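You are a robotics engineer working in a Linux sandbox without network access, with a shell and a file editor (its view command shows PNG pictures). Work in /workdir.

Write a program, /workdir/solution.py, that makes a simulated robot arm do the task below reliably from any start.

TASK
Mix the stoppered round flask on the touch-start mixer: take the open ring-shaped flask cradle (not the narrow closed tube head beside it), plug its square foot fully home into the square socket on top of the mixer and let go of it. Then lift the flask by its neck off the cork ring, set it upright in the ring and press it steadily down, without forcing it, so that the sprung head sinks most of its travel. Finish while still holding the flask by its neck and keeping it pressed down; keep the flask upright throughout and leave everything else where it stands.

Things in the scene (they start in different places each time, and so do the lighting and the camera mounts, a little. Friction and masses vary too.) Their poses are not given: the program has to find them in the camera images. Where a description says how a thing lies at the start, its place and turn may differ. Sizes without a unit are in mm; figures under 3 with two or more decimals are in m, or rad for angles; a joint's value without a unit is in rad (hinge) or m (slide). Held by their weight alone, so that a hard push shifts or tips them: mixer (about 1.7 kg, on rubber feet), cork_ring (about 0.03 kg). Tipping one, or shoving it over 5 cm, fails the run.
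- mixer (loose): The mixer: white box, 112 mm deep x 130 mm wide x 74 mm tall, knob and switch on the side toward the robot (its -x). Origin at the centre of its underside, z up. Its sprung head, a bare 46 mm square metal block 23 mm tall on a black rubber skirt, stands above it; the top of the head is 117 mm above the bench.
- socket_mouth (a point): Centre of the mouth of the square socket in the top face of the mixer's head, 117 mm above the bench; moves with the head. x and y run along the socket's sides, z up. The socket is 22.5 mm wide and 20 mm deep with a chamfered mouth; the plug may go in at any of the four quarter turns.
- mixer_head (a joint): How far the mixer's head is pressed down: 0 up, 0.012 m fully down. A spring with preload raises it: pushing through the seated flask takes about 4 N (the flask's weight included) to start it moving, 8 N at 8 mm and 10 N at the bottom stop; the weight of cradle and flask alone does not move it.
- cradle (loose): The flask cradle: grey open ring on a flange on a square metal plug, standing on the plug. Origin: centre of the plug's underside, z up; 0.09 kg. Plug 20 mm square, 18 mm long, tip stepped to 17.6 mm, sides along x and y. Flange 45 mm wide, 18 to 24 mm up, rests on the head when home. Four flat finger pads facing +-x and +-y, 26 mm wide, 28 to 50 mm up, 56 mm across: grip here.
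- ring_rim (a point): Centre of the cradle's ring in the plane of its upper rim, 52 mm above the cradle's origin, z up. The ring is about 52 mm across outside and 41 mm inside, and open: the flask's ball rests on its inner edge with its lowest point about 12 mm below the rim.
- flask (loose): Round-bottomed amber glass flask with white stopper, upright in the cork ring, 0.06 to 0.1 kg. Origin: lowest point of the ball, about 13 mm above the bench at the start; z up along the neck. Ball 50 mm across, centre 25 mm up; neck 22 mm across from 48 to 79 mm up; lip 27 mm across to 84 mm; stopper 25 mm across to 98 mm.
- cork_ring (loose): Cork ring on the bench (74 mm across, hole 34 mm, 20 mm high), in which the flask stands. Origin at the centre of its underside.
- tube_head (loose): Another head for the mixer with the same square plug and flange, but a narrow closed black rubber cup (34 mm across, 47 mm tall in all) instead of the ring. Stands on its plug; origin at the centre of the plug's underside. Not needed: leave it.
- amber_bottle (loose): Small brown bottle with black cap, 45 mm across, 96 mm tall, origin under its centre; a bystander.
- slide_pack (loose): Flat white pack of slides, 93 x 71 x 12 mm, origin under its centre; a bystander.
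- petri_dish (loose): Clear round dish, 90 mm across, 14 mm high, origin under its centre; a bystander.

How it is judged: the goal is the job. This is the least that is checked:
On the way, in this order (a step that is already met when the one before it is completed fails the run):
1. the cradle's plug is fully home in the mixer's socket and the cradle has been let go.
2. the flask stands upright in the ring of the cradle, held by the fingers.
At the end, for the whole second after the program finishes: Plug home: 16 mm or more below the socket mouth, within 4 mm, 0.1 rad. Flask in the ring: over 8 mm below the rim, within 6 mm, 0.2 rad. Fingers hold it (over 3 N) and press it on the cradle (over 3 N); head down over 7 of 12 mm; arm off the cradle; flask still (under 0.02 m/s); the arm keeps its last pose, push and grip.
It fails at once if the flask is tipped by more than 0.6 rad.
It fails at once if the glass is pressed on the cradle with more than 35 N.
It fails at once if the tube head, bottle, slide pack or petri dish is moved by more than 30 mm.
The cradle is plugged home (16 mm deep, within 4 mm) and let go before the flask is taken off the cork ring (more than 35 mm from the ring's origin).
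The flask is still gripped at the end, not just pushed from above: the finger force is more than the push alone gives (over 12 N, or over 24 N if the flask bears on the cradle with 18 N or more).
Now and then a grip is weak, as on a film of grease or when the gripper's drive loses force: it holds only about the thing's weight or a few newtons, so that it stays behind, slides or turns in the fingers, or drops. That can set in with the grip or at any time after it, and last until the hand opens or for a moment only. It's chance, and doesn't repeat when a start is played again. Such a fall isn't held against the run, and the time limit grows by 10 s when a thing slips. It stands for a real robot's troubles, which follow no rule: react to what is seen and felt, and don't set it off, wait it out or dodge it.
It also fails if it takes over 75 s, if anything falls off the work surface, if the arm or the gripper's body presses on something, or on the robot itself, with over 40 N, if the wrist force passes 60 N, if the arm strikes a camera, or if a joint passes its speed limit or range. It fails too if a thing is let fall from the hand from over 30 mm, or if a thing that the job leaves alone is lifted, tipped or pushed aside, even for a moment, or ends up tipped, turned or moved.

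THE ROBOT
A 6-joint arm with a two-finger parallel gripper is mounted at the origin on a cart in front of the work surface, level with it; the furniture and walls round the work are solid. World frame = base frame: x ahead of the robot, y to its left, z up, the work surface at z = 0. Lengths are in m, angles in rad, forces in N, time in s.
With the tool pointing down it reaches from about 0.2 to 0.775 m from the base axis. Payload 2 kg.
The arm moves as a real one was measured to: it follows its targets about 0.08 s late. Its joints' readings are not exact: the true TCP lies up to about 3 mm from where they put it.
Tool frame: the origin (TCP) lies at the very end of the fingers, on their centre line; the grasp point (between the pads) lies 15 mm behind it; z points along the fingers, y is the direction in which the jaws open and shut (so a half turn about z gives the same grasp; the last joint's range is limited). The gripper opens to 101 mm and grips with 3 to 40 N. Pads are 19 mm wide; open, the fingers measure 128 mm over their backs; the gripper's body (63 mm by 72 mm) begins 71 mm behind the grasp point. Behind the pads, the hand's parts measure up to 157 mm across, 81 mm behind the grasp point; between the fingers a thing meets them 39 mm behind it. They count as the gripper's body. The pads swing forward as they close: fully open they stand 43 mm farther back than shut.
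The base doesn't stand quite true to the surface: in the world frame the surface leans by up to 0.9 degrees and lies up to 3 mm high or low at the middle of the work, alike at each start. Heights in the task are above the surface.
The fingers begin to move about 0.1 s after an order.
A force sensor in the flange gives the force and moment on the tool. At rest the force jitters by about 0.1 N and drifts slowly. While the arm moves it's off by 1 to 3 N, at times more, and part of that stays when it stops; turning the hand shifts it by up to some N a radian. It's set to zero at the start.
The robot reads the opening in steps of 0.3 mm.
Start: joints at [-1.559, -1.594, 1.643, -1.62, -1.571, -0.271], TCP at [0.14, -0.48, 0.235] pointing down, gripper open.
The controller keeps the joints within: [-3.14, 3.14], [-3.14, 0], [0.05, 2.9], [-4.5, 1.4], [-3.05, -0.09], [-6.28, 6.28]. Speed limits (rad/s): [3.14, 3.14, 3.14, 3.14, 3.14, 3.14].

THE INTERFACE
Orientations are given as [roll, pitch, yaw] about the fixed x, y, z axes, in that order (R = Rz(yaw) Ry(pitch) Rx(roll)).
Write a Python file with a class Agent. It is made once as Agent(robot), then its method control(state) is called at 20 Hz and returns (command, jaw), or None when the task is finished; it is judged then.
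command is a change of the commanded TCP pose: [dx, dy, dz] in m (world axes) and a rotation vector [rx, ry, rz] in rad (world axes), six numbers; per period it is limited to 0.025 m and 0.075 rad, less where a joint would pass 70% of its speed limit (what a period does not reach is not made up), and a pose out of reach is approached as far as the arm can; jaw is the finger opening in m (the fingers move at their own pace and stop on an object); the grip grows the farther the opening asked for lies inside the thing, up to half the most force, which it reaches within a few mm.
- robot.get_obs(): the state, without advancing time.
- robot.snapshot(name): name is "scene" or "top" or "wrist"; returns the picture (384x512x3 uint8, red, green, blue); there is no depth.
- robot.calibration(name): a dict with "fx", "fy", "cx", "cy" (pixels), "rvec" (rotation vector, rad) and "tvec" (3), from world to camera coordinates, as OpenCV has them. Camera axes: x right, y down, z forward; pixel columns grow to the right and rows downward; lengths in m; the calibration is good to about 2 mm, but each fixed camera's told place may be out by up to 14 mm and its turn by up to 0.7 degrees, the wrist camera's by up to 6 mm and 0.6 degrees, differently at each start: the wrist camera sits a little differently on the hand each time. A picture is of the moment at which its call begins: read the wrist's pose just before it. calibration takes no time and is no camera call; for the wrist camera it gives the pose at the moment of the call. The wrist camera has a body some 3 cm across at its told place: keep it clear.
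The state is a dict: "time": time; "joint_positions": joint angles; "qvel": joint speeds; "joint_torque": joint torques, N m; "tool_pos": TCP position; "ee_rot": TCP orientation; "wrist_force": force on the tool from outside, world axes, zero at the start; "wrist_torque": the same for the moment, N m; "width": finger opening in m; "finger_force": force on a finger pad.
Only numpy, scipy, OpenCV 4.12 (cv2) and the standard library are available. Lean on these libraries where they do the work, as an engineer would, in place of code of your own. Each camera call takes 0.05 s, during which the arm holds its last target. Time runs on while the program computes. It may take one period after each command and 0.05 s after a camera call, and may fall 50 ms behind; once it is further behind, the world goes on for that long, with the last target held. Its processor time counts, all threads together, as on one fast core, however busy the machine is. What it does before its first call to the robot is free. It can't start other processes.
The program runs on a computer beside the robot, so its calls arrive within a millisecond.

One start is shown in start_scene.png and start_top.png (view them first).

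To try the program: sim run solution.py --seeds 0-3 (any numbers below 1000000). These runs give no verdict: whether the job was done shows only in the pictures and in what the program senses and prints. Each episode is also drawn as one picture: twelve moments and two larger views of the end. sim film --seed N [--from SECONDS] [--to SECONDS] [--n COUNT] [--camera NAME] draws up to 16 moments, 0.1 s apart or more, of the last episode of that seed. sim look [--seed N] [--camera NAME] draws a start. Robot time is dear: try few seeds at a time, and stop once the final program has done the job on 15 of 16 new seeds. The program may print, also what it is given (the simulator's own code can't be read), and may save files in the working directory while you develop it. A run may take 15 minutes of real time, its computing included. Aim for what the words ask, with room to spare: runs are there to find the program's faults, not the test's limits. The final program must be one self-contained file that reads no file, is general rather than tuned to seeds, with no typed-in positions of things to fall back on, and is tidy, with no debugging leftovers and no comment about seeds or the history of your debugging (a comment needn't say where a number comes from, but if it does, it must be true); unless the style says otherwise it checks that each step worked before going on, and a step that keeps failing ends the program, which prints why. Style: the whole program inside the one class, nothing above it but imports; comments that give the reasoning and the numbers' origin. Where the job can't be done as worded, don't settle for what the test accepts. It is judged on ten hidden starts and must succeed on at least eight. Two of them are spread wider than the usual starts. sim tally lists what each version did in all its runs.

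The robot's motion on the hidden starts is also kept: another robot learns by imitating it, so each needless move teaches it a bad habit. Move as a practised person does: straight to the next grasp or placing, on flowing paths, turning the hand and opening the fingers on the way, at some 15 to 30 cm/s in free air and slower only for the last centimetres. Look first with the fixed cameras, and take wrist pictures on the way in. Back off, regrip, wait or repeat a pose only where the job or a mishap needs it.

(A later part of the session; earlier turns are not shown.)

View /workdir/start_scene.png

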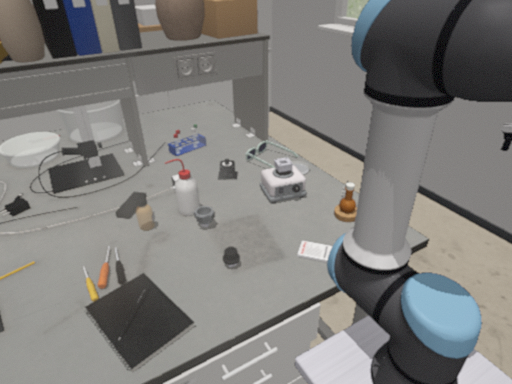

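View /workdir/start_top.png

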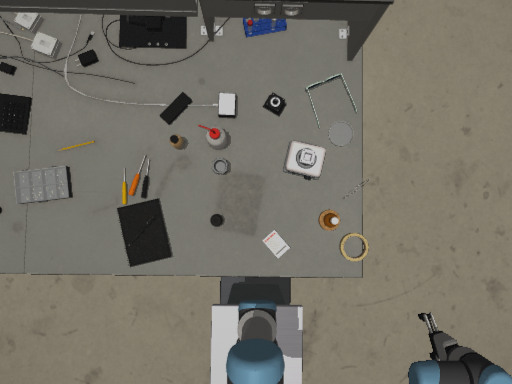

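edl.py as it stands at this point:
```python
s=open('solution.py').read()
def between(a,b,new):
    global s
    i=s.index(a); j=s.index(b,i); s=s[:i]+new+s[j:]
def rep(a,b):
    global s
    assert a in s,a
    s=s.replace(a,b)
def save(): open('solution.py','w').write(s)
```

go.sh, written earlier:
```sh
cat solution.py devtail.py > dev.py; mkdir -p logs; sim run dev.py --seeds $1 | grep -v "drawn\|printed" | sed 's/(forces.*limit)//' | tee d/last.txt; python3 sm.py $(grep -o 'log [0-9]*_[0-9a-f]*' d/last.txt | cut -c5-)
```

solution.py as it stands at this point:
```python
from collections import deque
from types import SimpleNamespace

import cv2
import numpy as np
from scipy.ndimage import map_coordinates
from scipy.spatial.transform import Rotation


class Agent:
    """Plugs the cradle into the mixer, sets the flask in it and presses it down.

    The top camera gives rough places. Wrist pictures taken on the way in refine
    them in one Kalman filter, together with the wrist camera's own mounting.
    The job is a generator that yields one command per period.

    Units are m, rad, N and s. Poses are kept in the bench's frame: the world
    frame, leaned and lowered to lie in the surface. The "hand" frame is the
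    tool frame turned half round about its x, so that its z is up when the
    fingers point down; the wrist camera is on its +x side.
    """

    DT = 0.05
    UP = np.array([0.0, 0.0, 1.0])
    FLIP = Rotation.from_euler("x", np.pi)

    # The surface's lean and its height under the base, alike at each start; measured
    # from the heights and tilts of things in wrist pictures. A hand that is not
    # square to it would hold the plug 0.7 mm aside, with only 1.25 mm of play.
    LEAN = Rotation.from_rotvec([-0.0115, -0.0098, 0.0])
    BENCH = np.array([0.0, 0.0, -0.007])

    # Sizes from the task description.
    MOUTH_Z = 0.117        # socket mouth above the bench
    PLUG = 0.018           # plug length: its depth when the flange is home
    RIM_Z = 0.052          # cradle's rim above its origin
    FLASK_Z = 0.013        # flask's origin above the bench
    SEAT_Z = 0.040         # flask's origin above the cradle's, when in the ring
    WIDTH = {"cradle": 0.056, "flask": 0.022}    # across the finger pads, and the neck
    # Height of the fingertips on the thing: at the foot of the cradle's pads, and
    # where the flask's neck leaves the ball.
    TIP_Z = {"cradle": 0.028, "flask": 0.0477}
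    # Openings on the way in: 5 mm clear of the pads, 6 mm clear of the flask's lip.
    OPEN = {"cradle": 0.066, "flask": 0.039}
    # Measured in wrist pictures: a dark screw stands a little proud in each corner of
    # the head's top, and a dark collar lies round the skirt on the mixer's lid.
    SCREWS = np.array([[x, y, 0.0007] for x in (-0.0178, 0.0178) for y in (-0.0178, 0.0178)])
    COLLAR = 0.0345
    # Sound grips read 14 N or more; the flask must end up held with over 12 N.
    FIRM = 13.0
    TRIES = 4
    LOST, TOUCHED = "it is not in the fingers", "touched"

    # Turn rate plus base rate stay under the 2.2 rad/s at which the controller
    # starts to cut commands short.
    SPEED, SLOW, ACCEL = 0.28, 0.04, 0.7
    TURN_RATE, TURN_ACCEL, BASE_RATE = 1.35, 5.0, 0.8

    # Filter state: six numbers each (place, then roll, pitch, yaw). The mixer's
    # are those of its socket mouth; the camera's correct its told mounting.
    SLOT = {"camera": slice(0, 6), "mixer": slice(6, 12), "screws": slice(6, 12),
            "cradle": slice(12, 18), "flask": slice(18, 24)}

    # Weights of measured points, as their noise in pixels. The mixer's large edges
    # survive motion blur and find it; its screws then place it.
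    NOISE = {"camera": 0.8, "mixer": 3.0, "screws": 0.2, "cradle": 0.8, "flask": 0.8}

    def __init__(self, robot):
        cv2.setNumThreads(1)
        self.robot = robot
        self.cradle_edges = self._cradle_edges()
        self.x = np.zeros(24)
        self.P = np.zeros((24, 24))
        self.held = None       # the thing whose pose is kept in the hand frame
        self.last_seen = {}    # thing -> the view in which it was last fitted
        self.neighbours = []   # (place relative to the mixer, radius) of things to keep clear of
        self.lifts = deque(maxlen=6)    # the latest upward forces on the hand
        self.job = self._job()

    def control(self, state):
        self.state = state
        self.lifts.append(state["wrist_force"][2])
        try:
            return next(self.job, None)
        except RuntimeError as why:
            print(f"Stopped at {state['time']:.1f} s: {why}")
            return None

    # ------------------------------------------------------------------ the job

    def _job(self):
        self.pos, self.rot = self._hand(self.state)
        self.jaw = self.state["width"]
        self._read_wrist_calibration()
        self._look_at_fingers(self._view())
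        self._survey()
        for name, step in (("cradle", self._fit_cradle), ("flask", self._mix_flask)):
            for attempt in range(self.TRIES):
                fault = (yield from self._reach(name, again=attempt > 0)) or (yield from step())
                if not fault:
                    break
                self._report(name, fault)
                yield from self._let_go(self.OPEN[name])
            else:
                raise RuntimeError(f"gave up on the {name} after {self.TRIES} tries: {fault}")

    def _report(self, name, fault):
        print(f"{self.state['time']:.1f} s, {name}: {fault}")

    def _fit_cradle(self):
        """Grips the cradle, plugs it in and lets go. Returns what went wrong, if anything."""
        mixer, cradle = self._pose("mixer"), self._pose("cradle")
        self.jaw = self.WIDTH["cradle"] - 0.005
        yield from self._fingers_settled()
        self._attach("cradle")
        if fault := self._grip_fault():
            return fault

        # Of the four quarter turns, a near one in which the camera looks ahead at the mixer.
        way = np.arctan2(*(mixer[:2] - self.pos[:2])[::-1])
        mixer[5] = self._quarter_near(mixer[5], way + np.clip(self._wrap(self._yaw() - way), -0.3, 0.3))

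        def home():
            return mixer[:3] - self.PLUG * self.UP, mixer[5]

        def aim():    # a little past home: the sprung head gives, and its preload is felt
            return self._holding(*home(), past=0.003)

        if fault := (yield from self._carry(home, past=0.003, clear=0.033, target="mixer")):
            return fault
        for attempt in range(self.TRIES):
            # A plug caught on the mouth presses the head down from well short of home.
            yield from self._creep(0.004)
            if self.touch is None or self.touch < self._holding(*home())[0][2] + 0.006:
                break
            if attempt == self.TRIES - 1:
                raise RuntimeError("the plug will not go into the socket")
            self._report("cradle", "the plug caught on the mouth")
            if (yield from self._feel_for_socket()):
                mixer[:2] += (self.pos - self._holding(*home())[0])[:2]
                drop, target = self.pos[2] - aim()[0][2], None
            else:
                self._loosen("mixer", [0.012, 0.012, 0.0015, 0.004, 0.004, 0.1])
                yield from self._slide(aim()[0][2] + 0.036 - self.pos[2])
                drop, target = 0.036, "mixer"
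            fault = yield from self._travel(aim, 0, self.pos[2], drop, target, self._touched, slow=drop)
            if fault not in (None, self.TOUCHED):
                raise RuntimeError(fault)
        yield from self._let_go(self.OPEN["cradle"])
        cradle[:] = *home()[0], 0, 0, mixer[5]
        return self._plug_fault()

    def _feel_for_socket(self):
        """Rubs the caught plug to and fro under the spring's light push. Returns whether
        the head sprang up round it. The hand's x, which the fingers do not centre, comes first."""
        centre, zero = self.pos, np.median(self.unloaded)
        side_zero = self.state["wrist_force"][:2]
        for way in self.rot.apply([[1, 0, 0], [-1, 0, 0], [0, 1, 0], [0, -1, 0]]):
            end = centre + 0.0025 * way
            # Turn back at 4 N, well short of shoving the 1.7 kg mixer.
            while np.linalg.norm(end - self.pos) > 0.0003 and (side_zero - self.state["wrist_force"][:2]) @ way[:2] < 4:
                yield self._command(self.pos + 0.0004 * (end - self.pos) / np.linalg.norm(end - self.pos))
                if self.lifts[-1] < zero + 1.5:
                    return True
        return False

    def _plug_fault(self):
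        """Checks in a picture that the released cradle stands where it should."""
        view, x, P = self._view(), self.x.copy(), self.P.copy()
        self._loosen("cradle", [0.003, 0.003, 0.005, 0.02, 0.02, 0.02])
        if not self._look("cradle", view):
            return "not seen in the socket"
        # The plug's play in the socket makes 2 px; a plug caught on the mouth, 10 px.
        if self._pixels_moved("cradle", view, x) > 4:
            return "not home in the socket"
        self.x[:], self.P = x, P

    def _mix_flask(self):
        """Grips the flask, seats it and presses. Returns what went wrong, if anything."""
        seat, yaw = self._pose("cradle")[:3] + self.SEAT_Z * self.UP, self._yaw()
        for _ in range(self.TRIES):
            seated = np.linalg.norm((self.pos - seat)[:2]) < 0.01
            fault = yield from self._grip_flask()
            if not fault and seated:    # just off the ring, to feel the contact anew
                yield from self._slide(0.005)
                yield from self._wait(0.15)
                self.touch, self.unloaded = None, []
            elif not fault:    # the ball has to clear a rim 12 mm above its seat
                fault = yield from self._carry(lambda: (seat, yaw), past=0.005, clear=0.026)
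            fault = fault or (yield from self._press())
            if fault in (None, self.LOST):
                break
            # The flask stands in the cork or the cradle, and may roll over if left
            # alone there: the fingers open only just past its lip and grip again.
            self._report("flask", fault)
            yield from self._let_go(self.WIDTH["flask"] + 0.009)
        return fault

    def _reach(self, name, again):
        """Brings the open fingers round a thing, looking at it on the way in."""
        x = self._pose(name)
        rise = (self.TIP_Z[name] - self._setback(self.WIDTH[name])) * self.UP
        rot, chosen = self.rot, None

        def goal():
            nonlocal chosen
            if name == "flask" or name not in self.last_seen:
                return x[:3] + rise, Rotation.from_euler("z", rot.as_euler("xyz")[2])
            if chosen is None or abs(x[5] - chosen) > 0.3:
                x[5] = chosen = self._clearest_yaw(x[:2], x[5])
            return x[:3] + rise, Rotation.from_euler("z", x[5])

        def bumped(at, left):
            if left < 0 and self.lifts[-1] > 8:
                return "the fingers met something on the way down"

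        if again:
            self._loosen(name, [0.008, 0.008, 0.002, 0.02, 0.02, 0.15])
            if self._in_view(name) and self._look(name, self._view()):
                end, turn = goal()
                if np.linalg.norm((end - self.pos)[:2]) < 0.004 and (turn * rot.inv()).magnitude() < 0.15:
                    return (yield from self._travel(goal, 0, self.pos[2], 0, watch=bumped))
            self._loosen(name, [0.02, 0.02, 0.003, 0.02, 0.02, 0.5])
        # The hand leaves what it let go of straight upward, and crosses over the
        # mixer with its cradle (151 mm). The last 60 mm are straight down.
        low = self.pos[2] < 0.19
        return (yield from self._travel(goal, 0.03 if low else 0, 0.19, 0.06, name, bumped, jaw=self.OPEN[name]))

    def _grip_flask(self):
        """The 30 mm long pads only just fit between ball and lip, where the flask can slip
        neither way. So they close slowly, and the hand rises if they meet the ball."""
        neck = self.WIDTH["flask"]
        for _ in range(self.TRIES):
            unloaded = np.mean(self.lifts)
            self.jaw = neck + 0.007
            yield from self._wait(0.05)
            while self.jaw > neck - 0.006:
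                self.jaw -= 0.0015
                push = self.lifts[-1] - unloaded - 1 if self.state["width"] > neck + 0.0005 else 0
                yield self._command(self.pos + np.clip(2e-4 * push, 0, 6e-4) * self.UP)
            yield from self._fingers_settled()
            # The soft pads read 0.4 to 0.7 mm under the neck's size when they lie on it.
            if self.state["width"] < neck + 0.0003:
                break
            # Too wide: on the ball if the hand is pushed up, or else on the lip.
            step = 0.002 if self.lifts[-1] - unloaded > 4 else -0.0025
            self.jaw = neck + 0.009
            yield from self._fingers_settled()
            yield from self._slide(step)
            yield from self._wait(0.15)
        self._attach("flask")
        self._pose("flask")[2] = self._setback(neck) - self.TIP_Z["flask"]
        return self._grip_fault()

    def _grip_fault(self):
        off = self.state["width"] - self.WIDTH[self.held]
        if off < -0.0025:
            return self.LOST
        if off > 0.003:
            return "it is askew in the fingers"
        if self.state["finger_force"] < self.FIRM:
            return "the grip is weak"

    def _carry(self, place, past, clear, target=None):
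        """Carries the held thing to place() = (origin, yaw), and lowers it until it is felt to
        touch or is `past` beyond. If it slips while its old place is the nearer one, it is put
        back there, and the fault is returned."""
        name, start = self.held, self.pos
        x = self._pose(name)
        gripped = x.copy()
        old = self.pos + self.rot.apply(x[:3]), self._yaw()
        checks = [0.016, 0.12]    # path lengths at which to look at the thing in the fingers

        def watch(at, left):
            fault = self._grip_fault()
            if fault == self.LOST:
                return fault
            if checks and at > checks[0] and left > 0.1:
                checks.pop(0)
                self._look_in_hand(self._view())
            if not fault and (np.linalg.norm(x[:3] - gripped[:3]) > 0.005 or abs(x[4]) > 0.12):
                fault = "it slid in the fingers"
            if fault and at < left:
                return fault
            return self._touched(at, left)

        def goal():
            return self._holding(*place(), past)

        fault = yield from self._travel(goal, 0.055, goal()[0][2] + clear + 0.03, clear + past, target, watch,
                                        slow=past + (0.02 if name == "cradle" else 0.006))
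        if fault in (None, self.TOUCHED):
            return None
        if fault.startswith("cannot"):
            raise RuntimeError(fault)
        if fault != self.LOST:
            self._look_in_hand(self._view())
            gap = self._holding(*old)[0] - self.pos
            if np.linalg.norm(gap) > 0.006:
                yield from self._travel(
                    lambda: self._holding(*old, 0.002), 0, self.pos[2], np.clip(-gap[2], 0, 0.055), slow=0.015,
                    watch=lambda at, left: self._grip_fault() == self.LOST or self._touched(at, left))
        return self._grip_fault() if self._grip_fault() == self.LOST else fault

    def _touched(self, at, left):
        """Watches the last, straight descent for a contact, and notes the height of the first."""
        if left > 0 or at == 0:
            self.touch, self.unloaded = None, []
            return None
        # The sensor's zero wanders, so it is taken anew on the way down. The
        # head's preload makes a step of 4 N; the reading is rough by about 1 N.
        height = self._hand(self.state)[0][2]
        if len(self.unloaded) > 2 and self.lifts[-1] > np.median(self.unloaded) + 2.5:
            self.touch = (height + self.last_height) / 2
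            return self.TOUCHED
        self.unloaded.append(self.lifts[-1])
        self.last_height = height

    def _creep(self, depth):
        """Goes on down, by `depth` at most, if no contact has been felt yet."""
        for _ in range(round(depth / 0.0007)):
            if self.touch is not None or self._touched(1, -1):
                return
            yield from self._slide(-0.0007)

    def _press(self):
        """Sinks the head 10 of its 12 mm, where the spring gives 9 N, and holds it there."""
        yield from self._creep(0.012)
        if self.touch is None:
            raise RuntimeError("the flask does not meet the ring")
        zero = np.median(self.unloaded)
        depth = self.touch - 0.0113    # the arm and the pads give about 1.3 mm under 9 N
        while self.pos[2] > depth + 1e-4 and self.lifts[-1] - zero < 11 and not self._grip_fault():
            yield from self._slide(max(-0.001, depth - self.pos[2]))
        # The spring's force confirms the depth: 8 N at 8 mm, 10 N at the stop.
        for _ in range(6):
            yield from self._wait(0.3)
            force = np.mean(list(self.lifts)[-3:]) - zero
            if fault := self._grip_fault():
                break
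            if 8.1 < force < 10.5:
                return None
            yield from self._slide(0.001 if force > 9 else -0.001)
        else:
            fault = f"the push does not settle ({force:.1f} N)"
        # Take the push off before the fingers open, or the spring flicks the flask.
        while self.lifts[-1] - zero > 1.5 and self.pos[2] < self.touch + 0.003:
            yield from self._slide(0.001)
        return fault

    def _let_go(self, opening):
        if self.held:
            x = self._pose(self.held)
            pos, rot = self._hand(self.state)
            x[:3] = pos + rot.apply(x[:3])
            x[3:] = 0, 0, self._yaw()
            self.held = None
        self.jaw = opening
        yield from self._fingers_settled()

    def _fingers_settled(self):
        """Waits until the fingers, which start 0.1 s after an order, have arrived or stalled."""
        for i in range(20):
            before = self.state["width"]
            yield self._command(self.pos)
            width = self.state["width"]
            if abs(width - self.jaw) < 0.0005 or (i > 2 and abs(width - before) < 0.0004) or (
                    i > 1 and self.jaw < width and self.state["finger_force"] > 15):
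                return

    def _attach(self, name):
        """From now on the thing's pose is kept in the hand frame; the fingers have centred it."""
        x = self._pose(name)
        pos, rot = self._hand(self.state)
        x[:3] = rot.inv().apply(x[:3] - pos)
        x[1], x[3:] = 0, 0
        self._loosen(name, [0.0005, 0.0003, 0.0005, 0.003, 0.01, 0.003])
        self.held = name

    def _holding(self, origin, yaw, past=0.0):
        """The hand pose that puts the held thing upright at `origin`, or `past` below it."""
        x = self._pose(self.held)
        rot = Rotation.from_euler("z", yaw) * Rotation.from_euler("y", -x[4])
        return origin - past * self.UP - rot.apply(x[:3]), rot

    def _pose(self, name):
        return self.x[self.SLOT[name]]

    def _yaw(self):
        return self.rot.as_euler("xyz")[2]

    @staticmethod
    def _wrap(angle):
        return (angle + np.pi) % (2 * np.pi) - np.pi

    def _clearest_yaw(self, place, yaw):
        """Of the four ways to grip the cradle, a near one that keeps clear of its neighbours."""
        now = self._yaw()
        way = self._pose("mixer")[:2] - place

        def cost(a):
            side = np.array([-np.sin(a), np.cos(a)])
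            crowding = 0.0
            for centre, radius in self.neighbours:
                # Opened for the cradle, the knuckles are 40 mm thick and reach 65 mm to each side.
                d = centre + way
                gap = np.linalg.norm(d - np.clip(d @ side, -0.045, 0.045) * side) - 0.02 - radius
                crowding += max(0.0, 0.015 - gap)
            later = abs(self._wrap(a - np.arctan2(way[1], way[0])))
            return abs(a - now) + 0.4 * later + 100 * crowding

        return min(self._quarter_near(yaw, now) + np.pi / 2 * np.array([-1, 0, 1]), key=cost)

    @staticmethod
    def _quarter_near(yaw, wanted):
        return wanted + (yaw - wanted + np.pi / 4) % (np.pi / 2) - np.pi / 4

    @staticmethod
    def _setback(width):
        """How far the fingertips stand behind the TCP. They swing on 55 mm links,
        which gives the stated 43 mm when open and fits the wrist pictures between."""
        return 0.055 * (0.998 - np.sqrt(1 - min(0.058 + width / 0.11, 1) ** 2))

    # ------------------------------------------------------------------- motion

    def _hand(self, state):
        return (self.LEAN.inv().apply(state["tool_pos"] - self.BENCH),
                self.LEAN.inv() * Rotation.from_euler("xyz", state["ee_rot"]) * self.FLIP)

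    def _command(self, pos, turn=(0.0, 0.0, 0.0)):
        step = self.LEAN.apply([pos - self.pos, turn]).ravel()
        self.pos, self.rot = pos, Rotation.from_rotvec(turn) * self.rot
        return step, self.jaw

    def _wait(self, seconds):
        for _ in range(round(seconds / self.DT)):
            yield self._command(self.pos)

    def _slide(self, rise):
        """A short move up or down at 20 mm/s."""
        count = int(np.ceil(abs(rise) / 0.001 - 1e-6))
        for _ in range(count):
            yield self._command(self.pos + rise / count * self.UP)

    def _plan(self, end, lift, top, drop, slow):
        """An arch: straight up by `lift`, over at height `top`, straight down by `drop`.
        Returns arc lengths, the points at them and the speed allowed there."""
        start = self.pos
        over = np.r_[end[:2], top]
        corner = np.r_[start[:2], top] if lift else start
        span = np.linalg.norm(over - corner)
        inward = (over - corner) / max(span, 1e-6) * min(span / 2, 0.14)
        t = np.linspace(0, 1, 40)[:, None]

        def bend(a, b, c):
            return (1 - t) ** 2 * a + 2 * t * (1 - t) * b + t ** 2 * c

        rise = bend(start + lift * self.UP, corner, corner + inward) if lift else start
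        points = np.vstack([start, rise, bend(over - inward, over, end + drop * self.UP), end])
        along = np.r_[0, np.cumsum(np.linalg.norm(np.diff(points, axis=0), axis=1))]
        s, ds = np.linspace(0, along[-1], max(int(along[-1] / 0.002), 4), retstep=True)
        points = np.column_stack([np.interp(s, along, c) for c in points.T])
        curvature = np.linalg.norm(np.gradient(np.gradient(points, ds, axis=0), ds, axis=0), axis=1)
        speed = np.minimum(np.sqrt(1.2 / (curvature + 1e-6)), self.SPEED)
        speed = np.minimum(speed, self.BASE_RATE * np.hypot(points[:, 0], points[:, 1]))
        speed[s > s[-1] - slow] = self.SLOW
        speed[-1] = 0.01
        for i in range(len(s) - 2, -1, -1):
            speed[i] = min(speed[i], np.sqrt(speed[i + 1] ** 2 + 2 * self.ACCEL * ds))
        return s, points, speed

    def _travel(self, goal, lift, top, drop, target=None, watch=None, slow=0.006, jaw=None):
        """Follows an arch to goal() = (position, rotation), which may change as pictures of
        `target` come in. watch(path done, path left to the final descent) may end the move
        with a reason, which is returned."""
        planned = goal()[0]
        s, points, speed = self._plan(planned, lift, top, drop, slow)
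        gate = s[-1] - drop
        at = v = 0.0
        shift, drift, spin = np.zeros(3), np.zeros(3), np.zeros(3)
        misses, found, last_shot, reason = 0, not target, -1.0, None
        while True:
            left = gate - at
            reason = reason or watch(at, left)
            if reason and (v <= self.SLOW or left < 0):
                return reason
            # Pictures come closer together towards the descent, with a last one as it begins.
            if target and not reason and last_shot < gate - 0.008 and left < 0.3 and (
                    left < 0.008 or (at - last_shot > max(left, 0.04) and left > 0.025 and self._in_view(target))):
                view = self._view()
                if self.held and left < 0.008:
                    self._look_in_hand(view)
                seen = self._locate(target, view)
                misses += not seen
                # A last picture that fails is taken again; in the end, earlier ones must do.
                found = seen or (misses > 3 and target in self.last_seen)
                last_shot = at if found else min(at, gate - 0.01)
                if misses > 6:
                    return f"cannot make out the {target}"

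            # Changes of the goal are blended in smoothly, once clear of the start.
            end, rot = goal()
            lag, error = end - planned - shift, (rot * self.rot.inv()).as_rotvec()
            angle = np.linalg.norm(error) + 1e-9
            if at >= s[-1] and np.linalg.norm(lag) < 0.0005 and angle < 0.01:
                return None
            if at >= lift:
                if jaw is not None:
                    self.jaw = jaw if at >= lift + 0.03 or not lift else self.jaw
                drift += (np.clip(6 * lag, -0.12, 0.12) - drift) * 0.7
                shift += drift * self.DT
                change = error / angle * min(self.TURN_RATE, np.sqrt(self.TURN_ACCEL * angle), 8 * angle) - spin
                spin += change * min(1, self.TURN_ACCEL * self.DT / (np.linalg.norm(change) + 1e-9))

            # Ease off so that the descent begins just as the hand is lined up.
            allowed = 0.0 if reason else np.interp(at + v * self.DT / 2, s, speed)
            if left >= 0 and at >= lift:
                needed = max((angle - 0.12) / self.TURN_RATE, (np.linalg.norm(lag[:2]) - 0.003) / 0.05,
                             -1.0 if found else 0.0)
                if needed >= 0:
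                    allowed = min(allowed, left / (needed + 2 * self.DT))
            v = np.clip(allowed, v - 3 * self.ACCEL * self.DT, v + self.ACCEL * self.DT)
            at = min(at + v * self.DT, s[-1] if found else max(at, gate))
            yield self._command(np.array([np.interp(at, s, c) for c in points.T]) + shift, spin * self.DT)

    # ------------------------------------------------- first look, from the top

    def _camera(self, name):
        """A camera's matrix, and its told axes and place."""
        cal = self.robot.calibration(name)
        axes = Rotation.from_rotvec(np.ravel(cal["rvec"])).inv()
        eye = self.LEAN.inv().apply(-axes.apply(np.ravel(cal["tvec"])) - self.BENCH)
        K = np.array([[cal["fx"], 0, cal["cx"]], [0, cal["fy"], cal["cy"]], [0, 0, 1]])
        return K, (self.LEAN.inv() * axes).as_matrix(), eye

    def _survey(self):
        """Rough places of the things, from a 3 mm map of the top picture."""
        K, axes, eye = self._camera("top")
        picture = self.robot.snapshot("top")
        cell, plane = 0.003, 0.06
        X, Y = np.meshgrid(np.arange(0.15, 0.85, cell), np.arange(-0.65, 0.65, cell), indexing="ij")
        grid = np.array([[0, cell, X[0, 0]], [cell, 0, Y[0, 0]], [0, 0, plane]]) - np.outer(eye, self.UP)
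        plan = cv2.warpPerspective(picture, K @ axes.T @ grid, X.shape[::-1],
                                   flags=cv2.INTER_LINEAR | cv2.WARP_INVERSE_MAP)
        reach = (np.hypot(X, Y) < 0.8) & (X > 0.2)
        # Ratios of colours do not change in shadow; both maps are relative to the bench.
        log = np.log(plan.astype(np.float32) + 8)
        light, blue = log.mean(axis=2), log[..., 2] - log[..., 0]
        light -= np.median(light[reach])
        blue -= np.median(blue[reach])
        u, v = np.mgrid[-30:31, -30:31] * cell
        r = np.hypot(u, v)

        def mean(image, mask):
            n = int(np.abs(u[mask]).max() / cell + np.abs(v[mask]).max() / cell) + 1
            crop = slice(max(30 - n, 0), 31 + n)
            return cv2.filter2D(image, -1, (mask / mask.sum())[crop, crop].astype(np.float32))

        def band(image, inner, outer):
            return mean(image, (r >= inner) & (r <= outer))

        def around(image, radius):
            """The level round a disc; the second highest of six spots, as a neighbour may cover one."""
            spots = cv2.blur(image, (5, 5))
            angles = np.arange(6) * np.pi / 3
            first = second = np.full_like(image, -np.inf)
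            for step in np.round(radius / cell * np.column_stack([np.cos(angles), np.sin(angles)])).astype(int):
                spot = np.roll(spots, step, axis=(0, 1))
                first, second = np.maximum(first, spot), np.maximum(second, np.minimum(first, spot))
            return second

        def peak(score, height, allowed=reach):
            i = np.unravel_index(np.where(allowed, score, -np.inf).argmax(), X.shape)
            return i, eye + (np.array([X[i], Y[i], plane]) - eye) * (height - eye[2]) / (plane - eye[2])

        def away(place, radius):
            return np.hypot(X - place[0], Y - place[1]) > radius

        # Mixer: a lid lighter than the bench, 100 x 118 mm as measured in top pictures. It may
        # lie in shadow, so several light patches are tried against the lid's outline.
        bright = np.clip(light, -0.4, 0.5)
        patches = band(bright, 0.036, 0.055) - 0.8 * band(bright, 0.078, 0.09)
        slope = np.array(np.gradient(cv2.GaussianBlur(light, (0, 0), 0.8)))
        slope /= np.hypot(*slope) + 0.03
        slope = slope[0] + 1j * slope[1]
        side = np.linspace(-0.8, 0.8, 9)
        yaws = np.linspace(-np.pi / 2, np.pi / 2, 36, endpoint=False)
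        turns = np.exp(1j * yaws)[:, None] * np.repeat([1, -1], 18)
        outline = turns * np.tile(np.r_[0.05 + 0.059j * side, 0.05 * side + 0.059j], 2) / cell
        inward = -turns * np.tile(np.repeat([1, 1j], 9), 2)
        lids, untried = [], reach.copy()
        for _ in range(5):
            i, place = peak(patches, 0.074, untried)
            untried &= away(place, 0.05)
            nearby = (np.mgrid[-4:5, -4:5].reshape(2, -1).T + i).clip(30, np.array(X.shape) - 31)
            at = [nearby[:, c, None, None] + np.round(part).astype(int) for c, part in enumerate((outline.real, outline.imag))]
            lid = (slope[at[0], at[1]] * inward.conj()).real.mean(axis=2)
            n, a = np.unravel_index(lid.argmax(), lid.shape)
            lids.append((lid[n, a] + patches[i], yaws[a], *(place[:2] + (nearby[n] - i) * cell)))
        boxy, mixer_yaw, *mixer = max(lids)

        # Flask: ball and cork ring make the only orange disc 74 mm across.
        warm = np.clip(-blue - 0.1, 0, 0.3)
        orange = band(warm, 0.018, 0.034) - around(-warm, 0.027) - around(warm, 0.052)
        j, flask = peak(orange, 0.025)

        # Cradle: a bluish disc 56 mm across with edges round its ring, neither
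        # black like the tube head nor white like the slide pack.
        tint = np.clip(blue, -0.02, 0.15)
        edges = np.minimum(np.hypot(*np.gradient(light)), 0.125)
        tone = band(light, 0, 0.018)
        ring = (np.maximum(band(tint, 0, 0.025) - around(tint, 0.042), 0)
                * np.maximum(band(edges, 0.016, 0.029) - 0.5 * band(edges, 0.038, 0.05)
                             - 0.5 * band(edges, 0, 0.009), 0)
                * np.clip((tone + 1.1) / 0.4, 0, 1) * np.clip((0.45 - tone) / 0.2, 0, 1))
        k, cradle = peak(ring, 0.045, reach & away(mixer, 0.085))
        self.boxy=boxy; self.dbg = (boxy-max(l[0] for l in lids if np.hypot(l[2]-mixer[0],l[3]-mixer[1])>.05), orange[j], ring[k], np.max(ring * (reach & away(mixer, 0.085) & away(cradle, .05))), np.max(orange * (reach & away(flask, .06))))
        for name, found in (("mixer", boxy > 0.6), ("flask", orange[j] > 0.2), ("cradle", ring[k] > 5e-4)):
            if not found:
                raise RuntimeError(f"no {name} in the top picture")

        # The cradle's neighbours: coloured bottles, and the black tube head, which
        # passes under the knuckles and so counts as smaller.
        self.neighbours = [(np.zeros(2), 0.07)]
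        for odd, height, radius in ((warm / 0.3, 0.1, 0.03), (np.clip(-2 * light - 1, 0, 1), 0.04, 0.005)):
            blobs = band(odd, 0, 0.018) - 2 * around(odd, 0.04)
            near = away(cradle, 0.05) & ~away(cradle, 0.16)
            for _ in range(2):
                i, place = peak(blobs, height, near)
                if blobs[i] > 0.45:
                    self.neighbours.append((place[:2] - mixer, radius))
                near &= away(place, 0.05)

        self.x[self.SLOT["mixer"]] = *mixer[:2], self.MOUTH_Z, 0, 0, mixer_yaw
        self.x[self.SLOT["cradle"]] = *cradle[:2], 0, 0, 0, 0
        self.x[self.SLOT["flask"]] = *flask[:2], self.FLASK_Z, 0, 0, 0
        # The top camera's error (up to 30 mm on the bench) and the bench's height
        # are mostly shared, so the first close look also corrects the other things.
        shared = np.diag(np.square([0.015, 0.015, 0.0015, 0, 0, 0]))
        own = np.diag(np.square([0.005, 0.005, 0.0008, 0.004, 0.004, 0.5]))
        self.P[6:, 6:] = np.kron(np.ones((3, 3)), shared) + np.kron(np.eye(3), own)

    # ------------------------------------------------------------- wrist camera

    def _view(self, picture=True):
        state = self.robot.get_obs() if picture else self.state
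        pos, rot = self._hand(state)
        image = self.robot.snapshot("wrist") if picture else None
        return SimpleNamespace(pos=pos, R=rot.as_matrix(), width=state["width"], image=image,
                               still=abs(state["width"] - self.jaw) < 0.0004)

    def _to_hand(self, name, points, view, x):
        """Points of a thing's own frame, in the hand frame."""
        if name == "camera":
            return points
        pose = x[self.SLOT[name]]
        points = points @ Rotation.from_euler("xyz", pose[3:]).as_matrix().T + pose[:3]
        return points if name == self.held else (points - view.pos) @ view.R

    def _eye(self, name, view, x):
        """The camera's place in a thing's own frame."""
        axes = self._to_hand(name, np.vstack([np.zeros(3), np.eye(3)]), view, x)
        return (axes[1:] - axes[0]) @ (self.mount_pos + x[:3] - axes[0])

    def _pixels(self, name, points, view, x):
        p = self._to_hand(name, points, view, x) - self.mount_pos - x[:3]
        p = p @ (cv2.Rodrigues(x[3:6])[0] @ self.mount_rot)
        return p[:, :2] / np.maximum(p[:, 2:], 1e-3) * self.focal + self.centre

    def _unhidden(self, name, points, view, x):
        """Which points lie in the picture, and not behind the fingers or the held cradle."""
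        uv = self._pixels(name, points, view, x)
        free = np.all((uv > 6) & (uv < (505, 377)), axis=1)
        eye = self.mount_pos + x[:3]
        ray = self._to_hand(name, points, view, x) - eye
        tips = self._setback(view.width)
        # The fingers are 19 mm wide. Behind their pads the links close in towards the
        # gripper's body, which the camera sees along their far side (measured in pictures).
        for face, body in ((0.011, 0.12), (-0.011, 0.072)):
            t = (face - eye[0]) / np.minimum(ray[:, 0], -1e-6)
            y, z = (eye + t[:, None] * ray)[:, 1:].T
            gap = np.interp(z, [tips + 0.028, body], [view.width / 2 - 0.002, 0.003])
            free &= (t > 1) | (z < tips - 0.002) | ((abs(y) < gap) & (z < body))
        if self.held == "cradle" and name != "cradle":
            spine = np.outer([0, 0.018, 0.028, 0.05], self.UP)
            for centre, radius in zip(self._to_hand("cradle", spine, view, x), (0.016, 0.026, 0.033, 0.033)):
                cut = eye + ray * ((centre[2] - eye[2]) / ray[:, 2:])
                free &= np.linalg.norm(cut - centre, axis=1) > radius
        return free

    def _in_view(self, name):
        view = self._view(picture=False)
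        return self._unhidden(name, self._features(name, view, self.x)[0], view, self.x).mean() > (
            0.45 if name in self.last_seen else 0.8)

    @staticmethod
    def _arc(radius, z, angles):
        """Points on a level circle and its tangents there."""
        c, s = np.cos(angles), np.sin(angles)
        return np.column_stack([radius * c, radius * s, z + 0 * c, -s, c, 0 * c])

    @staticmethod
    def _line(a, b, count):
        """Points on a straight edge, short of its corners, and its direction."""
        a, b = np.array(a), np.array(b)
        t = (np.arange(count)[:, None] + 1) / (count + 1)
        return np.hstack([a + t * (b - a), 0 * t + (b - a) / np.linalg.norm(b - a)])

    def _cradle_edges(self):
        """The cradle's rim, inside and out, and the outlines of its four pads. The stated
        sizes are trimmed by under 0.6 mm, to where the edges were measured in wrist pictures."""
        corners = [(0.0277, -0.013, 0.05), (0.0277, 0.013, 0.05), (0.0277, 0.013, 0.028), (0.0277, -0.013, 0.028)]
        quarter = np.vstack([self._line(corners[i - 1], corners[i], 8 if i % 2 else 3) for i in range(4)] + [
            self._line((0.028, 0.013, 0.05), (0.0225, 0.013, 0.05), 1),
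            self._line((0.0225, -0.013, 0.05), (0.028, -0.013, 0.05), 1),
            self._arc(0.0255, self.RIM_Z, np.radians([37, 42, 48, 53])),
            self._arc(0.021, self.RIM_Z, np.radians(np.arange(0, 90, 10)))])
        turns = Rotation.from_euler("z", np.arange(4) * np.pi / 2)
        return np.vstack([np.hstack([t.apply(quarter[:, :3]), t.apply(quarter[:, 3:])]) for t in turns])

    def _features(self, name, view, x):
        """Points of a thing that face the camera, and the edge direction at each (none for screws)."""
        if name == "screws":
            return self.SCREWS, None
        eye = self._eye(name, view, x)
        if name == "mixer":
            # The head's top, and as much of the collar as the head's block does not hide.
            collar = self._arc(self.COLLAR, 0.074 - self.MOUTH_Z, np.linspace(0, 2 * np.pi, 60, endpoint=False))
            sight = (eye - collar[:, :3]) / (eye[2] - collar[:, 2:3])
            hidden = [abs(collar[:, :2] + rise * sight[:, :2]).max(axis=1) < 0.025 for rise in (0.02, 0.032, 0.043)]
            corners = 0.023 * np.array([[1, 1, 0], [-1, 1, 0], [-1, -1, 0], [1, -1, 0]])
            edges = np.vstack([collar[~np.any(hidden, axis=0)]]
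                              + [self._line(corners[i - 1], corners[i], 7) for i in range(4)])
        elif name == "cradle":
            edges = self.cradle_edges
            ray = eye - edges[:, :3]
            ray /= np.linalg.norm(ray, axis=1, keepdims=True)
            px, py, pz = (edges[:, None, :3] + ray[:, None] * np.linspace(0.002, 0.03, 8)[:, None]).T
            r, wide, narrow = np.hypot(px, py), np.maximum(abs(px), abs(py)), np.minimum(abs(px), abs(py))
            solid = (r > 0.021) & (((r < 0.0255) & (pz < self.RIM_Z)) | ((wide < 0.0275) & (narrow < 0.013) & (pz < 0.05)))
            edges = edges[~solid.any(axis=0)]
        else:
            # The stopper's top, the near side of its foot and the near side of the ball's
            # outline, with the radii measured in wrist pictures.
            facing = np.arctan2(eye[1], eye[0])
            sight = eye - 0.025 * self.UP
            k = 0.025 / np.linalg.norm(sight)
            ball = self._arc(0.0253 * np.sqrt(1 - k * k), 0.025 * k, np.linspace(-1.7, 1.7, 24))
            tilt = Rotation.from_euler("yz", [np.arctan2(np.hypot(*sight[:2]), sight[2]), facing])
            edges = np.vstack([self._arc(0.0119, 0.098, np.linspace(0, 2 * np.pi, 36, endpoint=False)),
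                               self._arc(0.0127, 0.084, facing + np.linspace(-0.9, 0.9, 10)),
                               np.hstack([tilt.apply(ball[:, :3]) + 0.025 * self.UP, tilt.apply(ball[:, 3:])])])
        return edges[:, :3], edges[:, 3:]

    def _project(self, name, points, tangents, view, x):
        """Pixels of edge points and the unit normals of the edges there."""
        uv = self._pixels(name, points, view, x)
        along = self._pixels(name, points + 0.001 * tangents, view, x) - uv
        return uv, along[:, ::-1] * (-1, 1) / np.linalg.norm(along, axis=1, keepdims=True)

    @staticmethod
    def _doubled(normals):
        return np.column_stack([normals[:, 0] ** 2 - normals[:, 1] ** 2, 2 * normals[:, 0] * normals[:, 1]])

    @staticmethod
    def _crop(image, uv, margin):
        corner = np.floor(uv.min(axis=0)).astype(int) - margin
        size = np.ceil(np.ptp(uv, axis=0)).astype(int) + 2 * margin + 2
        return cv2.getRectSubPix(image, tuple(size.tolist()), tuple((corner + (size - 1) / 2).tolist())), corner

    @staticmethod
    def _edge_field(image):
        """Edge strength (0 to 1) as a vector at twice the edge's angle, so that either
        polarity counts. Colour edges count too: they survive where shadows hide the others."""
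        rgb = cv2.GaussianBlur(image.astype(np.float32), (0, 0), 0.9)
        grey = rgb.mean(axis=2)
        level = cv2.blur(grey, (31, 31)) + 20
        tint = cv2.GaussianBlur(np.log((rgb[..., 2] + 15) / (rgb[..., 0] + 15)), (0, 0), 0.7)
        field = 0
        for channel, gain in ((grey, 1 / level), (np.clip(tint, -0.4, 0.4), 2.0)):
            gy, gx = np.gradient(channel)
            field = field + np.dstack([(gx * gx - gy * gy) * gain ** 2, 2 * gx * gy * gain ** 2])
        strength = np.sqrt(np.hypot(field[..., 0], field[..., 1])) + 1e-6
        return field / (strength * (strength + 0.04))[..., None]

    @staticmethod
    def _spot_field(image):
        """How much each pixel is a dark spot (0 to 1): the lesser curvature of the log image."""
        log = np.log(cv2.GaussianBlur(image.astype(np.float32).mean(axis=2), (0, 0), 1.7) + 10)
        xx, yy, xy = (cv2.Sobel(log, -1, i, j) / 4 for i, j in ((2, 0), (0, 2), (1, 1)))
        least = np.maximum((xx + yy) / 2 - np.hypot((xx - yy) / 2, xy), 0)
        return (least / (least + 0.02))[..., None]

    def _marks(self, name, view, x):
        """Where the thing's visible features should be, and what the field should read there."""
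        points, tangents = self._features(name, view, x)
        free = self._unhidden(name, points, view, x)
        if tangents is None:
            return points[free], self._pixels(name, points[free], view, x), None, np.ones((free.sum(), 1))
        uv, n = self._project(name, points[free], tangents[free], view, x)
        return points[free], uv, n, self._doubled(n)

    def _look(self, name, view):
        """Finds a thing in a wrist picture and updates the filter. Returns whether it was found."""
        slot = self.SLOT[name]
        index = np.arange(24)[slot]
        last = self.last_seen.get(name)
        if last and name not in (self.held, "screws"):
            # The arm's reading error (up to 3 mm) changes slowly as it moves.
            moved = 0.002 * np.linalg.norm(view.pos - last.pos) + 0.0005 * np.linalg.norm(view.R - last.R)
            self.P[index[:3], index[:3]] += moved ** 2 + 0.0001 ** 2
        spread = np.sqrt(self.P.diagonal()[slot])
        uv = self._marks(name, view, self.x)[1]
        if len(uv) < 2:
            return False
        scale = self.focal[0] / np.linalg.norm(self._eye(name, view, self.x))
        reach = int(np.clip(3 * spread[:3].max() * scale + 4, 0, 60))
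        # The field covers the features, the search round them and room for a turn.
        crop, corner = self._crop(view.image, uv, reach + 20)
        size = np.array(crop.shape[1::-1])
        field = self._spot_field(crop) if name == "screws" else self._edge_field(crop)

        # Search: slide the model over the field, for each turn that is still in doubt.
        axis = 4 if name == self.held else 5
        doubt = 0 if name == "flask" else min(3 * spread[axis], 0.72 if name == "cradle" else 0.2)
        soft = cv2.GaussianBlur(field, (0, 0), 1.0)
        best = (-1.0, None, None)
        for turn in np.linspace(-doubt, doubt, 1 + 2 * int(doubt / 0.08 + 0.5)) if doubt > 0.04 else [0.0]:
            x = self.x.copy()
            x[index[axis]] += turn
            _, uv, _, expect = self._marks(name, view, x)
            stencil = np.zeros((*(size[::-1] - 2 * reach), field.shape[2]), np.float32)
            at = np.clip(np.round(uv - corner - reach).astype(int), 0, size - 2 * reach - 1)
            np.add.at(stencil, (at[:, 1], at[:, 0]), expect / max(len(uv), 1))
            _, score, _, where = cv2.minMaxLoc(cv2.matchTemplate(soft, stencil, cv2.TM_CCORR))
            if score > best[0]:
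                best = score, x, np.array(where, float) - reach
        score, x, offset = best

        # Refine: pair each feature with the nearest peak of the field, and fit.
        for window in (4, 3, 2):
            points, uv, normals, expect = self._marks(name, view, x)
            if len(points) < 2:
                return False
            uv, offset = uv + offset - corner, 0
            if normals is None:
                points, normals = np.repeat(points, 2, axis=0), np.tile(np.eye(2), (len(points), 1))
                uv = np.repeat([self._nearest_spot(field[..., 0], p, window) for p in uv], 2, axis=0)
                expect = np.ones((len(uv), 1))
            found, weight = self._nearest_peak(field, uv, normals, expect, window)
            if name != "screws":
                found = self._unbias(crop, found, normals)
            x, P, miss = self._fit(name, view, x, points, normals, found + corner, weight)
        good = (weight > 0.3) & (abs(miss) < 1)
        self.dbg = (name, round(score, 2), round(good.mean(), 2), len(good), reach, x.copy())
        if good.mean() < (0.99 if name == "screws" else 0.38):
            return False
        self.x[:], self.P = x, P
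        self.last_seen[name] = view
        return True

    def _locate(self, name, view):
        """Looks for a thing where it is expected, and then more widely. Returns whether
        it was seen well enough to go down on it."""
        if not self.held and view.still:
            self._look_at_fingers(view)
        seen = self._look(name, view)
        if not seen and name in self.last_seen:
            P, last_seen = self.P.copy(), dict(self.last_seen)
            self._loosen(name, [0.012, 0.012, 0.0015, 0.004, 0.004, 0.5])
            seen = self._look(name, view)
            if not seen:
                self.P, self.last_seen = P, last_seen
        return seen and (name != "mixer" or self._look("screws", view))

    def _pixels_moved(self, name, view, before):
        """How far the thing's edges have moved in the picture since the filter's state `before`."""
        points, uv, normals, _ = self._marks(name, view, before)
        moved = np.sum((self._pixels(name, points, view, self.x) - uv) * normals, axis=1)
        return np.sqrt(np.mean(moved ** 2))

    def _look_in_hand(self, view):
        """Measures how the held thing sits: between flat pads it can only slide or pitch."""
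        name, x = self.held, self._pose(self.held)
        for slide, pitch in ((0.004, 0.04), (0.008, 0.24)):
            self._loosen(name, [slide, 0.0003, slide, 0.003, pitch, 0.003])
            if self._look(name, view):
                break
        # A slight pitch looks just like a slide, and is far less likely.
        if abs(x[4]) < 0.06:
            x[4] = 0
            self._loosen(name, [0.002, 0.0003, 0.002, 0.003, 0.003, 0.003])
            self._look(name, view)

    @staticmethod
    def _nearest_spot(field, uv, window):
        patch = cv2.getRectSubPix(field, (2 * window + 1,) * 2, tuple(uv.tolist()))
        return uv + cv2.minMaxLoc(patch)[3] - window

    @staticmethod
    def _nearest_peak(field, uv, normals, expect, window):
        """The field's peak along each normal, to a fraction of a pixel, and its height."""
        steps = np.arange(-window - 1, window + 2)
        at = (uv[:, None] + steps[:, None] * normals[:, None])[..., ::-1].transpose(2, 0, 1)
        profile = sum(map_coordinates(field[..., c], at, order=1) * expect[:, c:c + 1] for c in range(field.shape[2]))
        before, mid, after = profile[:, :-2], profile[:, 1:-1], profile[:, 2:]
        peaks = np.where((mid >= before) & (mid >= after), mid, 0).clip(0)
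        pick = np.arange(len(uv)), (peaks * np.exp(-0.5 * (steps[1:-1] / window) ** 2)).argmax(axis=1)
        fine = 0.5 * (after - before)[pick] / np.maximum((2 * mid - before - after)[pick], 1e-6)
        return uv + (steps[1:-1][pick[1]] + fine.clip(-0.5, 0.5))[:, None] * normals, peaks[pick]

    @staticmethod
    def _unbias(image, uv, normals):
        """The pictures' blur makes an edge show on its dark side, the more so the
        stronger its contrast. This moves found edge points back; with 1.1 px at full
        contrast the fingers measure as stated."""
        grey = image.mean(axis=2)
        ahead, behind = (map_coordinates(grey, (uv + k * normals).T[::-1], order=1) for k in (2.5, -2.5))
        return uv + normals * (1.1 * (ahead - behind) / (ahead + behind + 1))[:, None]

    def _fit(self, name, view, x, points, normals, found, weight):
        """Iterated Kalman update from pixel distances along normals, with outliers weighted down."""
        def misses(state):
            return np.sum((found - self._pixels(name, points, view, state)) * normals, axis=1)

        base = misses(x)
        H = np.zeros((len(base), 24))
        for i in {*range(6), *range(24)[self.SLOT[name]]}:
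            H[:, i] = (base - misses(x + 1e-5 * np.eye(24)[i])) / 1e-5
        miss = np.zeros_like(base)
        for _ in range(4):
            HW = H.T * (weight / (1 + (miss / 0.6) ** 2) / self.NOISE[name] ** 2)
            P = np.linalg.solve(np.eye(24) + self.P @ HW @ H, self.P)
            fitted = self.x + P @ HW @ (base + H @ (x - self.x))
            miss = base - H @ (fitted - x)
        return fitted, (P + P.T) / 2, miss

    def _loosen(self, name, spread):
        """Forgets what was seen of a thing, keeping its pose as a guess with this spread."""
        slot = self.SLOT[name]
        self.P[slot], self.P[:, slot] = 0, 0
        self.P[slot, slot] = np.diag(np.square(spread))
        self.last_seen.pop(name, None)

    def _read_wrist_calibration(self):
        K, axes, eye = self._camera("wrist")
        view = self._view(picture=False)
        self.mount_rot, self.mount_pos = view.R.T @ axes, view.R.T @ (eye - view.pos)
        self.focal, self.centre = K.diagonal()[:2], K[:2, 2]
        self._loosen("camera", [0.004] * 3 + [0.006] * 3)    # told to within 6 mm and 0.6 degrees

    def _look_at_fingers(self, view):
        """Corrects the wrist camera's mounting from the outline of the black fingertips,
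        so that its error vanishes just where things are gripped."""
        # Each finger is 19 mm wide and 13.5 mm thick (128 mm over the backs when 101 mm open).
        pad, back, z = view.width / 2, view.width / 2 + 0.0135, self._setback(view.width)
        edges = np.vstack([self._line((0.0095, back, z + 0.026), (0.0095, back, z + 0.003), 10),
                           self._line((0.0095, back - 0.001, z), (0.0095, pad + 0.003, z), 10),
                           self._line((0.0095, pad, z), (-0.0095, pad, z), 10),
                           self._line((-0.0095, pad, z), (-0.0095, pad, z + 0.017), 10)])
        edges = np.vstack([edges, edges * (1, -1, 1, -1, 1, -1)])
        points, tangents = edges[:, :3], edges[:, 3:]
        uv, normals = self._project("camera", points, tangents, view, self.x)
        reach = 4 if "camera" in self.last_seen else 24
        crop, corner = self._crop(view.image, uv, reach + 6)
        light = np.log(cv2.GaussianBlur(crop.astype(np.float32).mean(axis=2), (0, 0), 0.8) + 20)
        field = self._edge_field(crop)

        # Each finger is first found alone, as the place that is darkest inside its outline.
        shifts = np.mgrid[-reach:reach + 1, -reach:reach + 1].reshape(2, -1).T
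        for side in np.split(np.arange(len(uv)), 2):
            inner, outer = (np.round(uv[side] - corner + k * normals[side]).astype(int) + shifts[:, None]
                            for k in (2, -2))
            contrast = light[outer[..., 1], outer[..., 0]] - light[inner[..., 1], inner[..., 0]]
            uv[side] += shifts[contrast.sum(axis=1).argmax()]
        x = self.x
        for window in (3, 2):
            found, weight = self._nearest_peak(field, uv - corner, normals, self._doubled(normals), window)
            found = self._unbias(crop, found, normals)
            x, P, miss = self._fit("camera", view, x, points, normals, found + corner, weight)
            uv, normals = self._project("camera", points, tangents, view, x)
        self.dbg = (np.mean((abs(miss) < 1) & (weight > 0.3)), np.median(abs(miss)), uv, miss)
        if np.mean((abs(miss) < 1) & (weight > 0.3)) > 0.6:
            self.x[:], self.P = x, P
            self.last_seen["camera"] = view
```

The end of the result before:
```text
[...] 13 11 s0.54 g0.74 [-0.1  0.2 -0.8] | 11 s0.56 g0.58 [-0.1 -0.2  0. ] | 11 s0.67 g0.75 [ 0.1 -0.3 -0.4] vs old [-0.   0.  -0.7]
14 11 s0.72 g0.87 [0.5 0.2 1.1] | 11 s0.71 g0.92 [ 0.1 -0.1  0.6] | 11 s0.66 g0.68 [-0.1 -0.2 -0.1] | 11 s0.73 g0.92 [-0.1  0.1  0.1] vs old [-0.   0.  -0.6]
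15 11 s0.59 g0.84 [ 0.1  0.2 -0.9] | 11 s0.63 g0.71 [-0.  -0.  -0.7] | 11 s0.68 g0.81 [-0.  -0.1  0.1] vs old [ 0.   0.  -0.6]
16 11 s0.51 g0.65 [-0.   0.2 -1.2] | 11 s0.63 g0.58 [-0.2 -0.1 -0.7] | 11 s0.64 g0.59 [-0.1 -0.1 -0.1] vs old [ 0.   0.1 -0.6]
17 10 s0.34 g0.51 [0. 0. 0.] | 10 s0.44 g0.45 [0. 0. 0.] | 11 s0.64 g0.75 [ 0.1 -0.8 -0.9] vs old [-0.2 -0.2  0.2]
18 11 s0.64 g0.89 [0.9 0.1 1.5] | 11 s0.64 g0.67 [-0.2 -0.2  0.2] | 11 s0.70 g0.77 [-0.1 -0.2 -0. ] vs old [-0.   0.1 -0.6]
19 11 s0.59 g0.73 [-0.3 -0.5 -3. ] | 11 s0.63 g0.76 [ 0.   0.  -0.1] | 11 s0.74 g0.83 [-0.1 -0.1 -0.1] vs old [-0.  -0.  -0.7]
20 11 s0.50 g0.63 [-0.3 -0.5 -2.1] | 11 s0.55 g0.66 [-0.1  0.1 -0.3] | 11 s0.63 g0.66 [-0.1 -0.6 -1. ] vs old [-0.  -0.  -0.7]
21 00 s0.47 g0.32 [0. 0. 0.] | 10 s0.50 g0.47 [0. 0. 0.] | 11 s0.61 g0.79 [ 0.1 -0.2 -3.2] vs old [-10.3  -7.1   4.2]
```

```bash
cd /workdir; cat > ed.py <<'E'
from edl import *
rep('''            self.P[index[:3], index[:3]] += moved ** 2 + 0.0001 ** 2
''','''            self.P[index[:3], index[:3]] += moved ** 2 + 0.0001 ** 2
            # A picture taken at speed may be smeared by some mm, so the next one outweighs it.
            self.P[index[:2], index[:2]] += (0.004 * last.speed) ** 2
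''')
rep("        self.pos, self.rot = pos, Rot","        self.speed = np.linalg.norm(step[:2]) / self.DT\n        self.pos, self.rot = pos, Rot")
rep("still=abs(","speed=self.speed, still=abs(")
rep("        self.held = None       #","        self.speed = 0.0       # of the hand, sideways\n        self.held = None       #")
save()
E
python3 ed.py; bash go.sh 8,9,11,15,18,19
```

```text
seed 8: ran (13.6 s)
  peaks : {'wrist_N': 8.43, 'joint_speed': 0.24}
    log 24_1681.pkl
seed 9: ran (14.0 s)
  peaks : {'wrist_N': 8.6, 'joint_speed': 0.31}
    log 25_dd4a.pkl
seed 11: ran (18.3 s)
  peaks : {'wrist_N': 6.26, 'joint_speed': 0.44}
    log 22_1050.pkl
    6.6 s, cradle: the plug caught on the mouth
    9.9 s, cradle: the plug caught on the mouth
    13.4 s, cradle: the plug caught on the mouth
    Stopped at 16.9 s: the plug will not go into the socket
seed 15: ran (17.15 s)
  peaks : {'wrist_N': 26.36, 'joint_speed': 0.47}
    log 23_b02f.pkl
    6.4 s, cradle: the grip is weak
    9.2 s, cradle: the plug caught on the mouth
seed 18: ran (14.15 s)
  peaks : {'wrist_N': 8.68, 'joint_speed': 0.36}
    log 26_8649.pkl
seed 19: ran (13.6 s)
  peaks : {'wrist_N': 8.72, 'joint_speed': 0.39}
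    log 27_63ad.pkl
    6.5 s, cradle: the plug caught on the mouth
6 run
24_1681: T 12.2 looks 25 fail [] ming c 0.74 m 0.75 s 1.00 f 0.79 moved c0.5
     touch flask +0.3 | grip 0.65s rise 0.4 w 21.3 ff 15.8 peakF 3.6 | end F 9.2 ff 16.6 w 21.3 sunk 10.6 vis 7.6 (0.65)
25_dd4a: T 12.7 looks 23 fail [] ming c 0.71 m 0.62 s 1.00 f 0.69 moved c0.6
     touch cradle -1.2 touch flask -1.2 | grip 0.65s rise 1.2 w 21.3 ff 16.4 peakF 3.1 | end F 9.7 ff 17.4 w 21.3 sunk 10.6 vis 8.2 (0.45)
22_1050: T 16.9 looks 27 fail [(5.8, 'screws'), (6.0, 'screws')] ming c 0.47 m 0.55 s 1.00 f 9.00 moved 
     touch cradle +19.5 touch cradle +18.8 touch cradle +16.9 touch cradle +16.9 FEEL
23_b02f: T 15.8 looks 31 fail [(8.3, 'screws'), (8.6, 'mixer'), (8.6, 'screws')] ming c 0.59 m 0.41 s 1.00 f 0.43 moved c0.4
     touch cradle -98.8 touch cradle +17.6 touch cradle +0.1 touch flask +1.2 | grip 0.70s rise 1.2 w 21.3 ff 13.9 peakF 5.9 FEEL | end F 9.2 ff 16.6 w 21.3 sunk 10.7 vis 7.7 (0.64)
26_8649: T 12.8 looks 24 fail [] ming c 0.65 m 0.66 s 1.00 f 0.67 moved c1.0
     touch cradle -1.4 touch flask -0.5 | grip 0.65s rise 0.4 w 21.3 ff 15.6 peakF 4.0 | end F 9.5 ff 16.7 w 21.3 sunk 10.7 vis 8.8 (0.71)
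27_63ad: T 12.2 looks 24 fail [(5.5, 'mixer'), (5.8, 'screws')] ming c 0.49 m 0.40 s 1.00 f 0.51 moved c1.8
     touch cradle +17.2 touch cradle +1.4 touch flask +0.9 | grip 0.65s rise 0.6 w 21.3 ff 15.5 peakF 2.8 FEEL | end F 9.2 ff 16.5 w 21.3 sunk 10.6 vis 3.8 (0.59)
```

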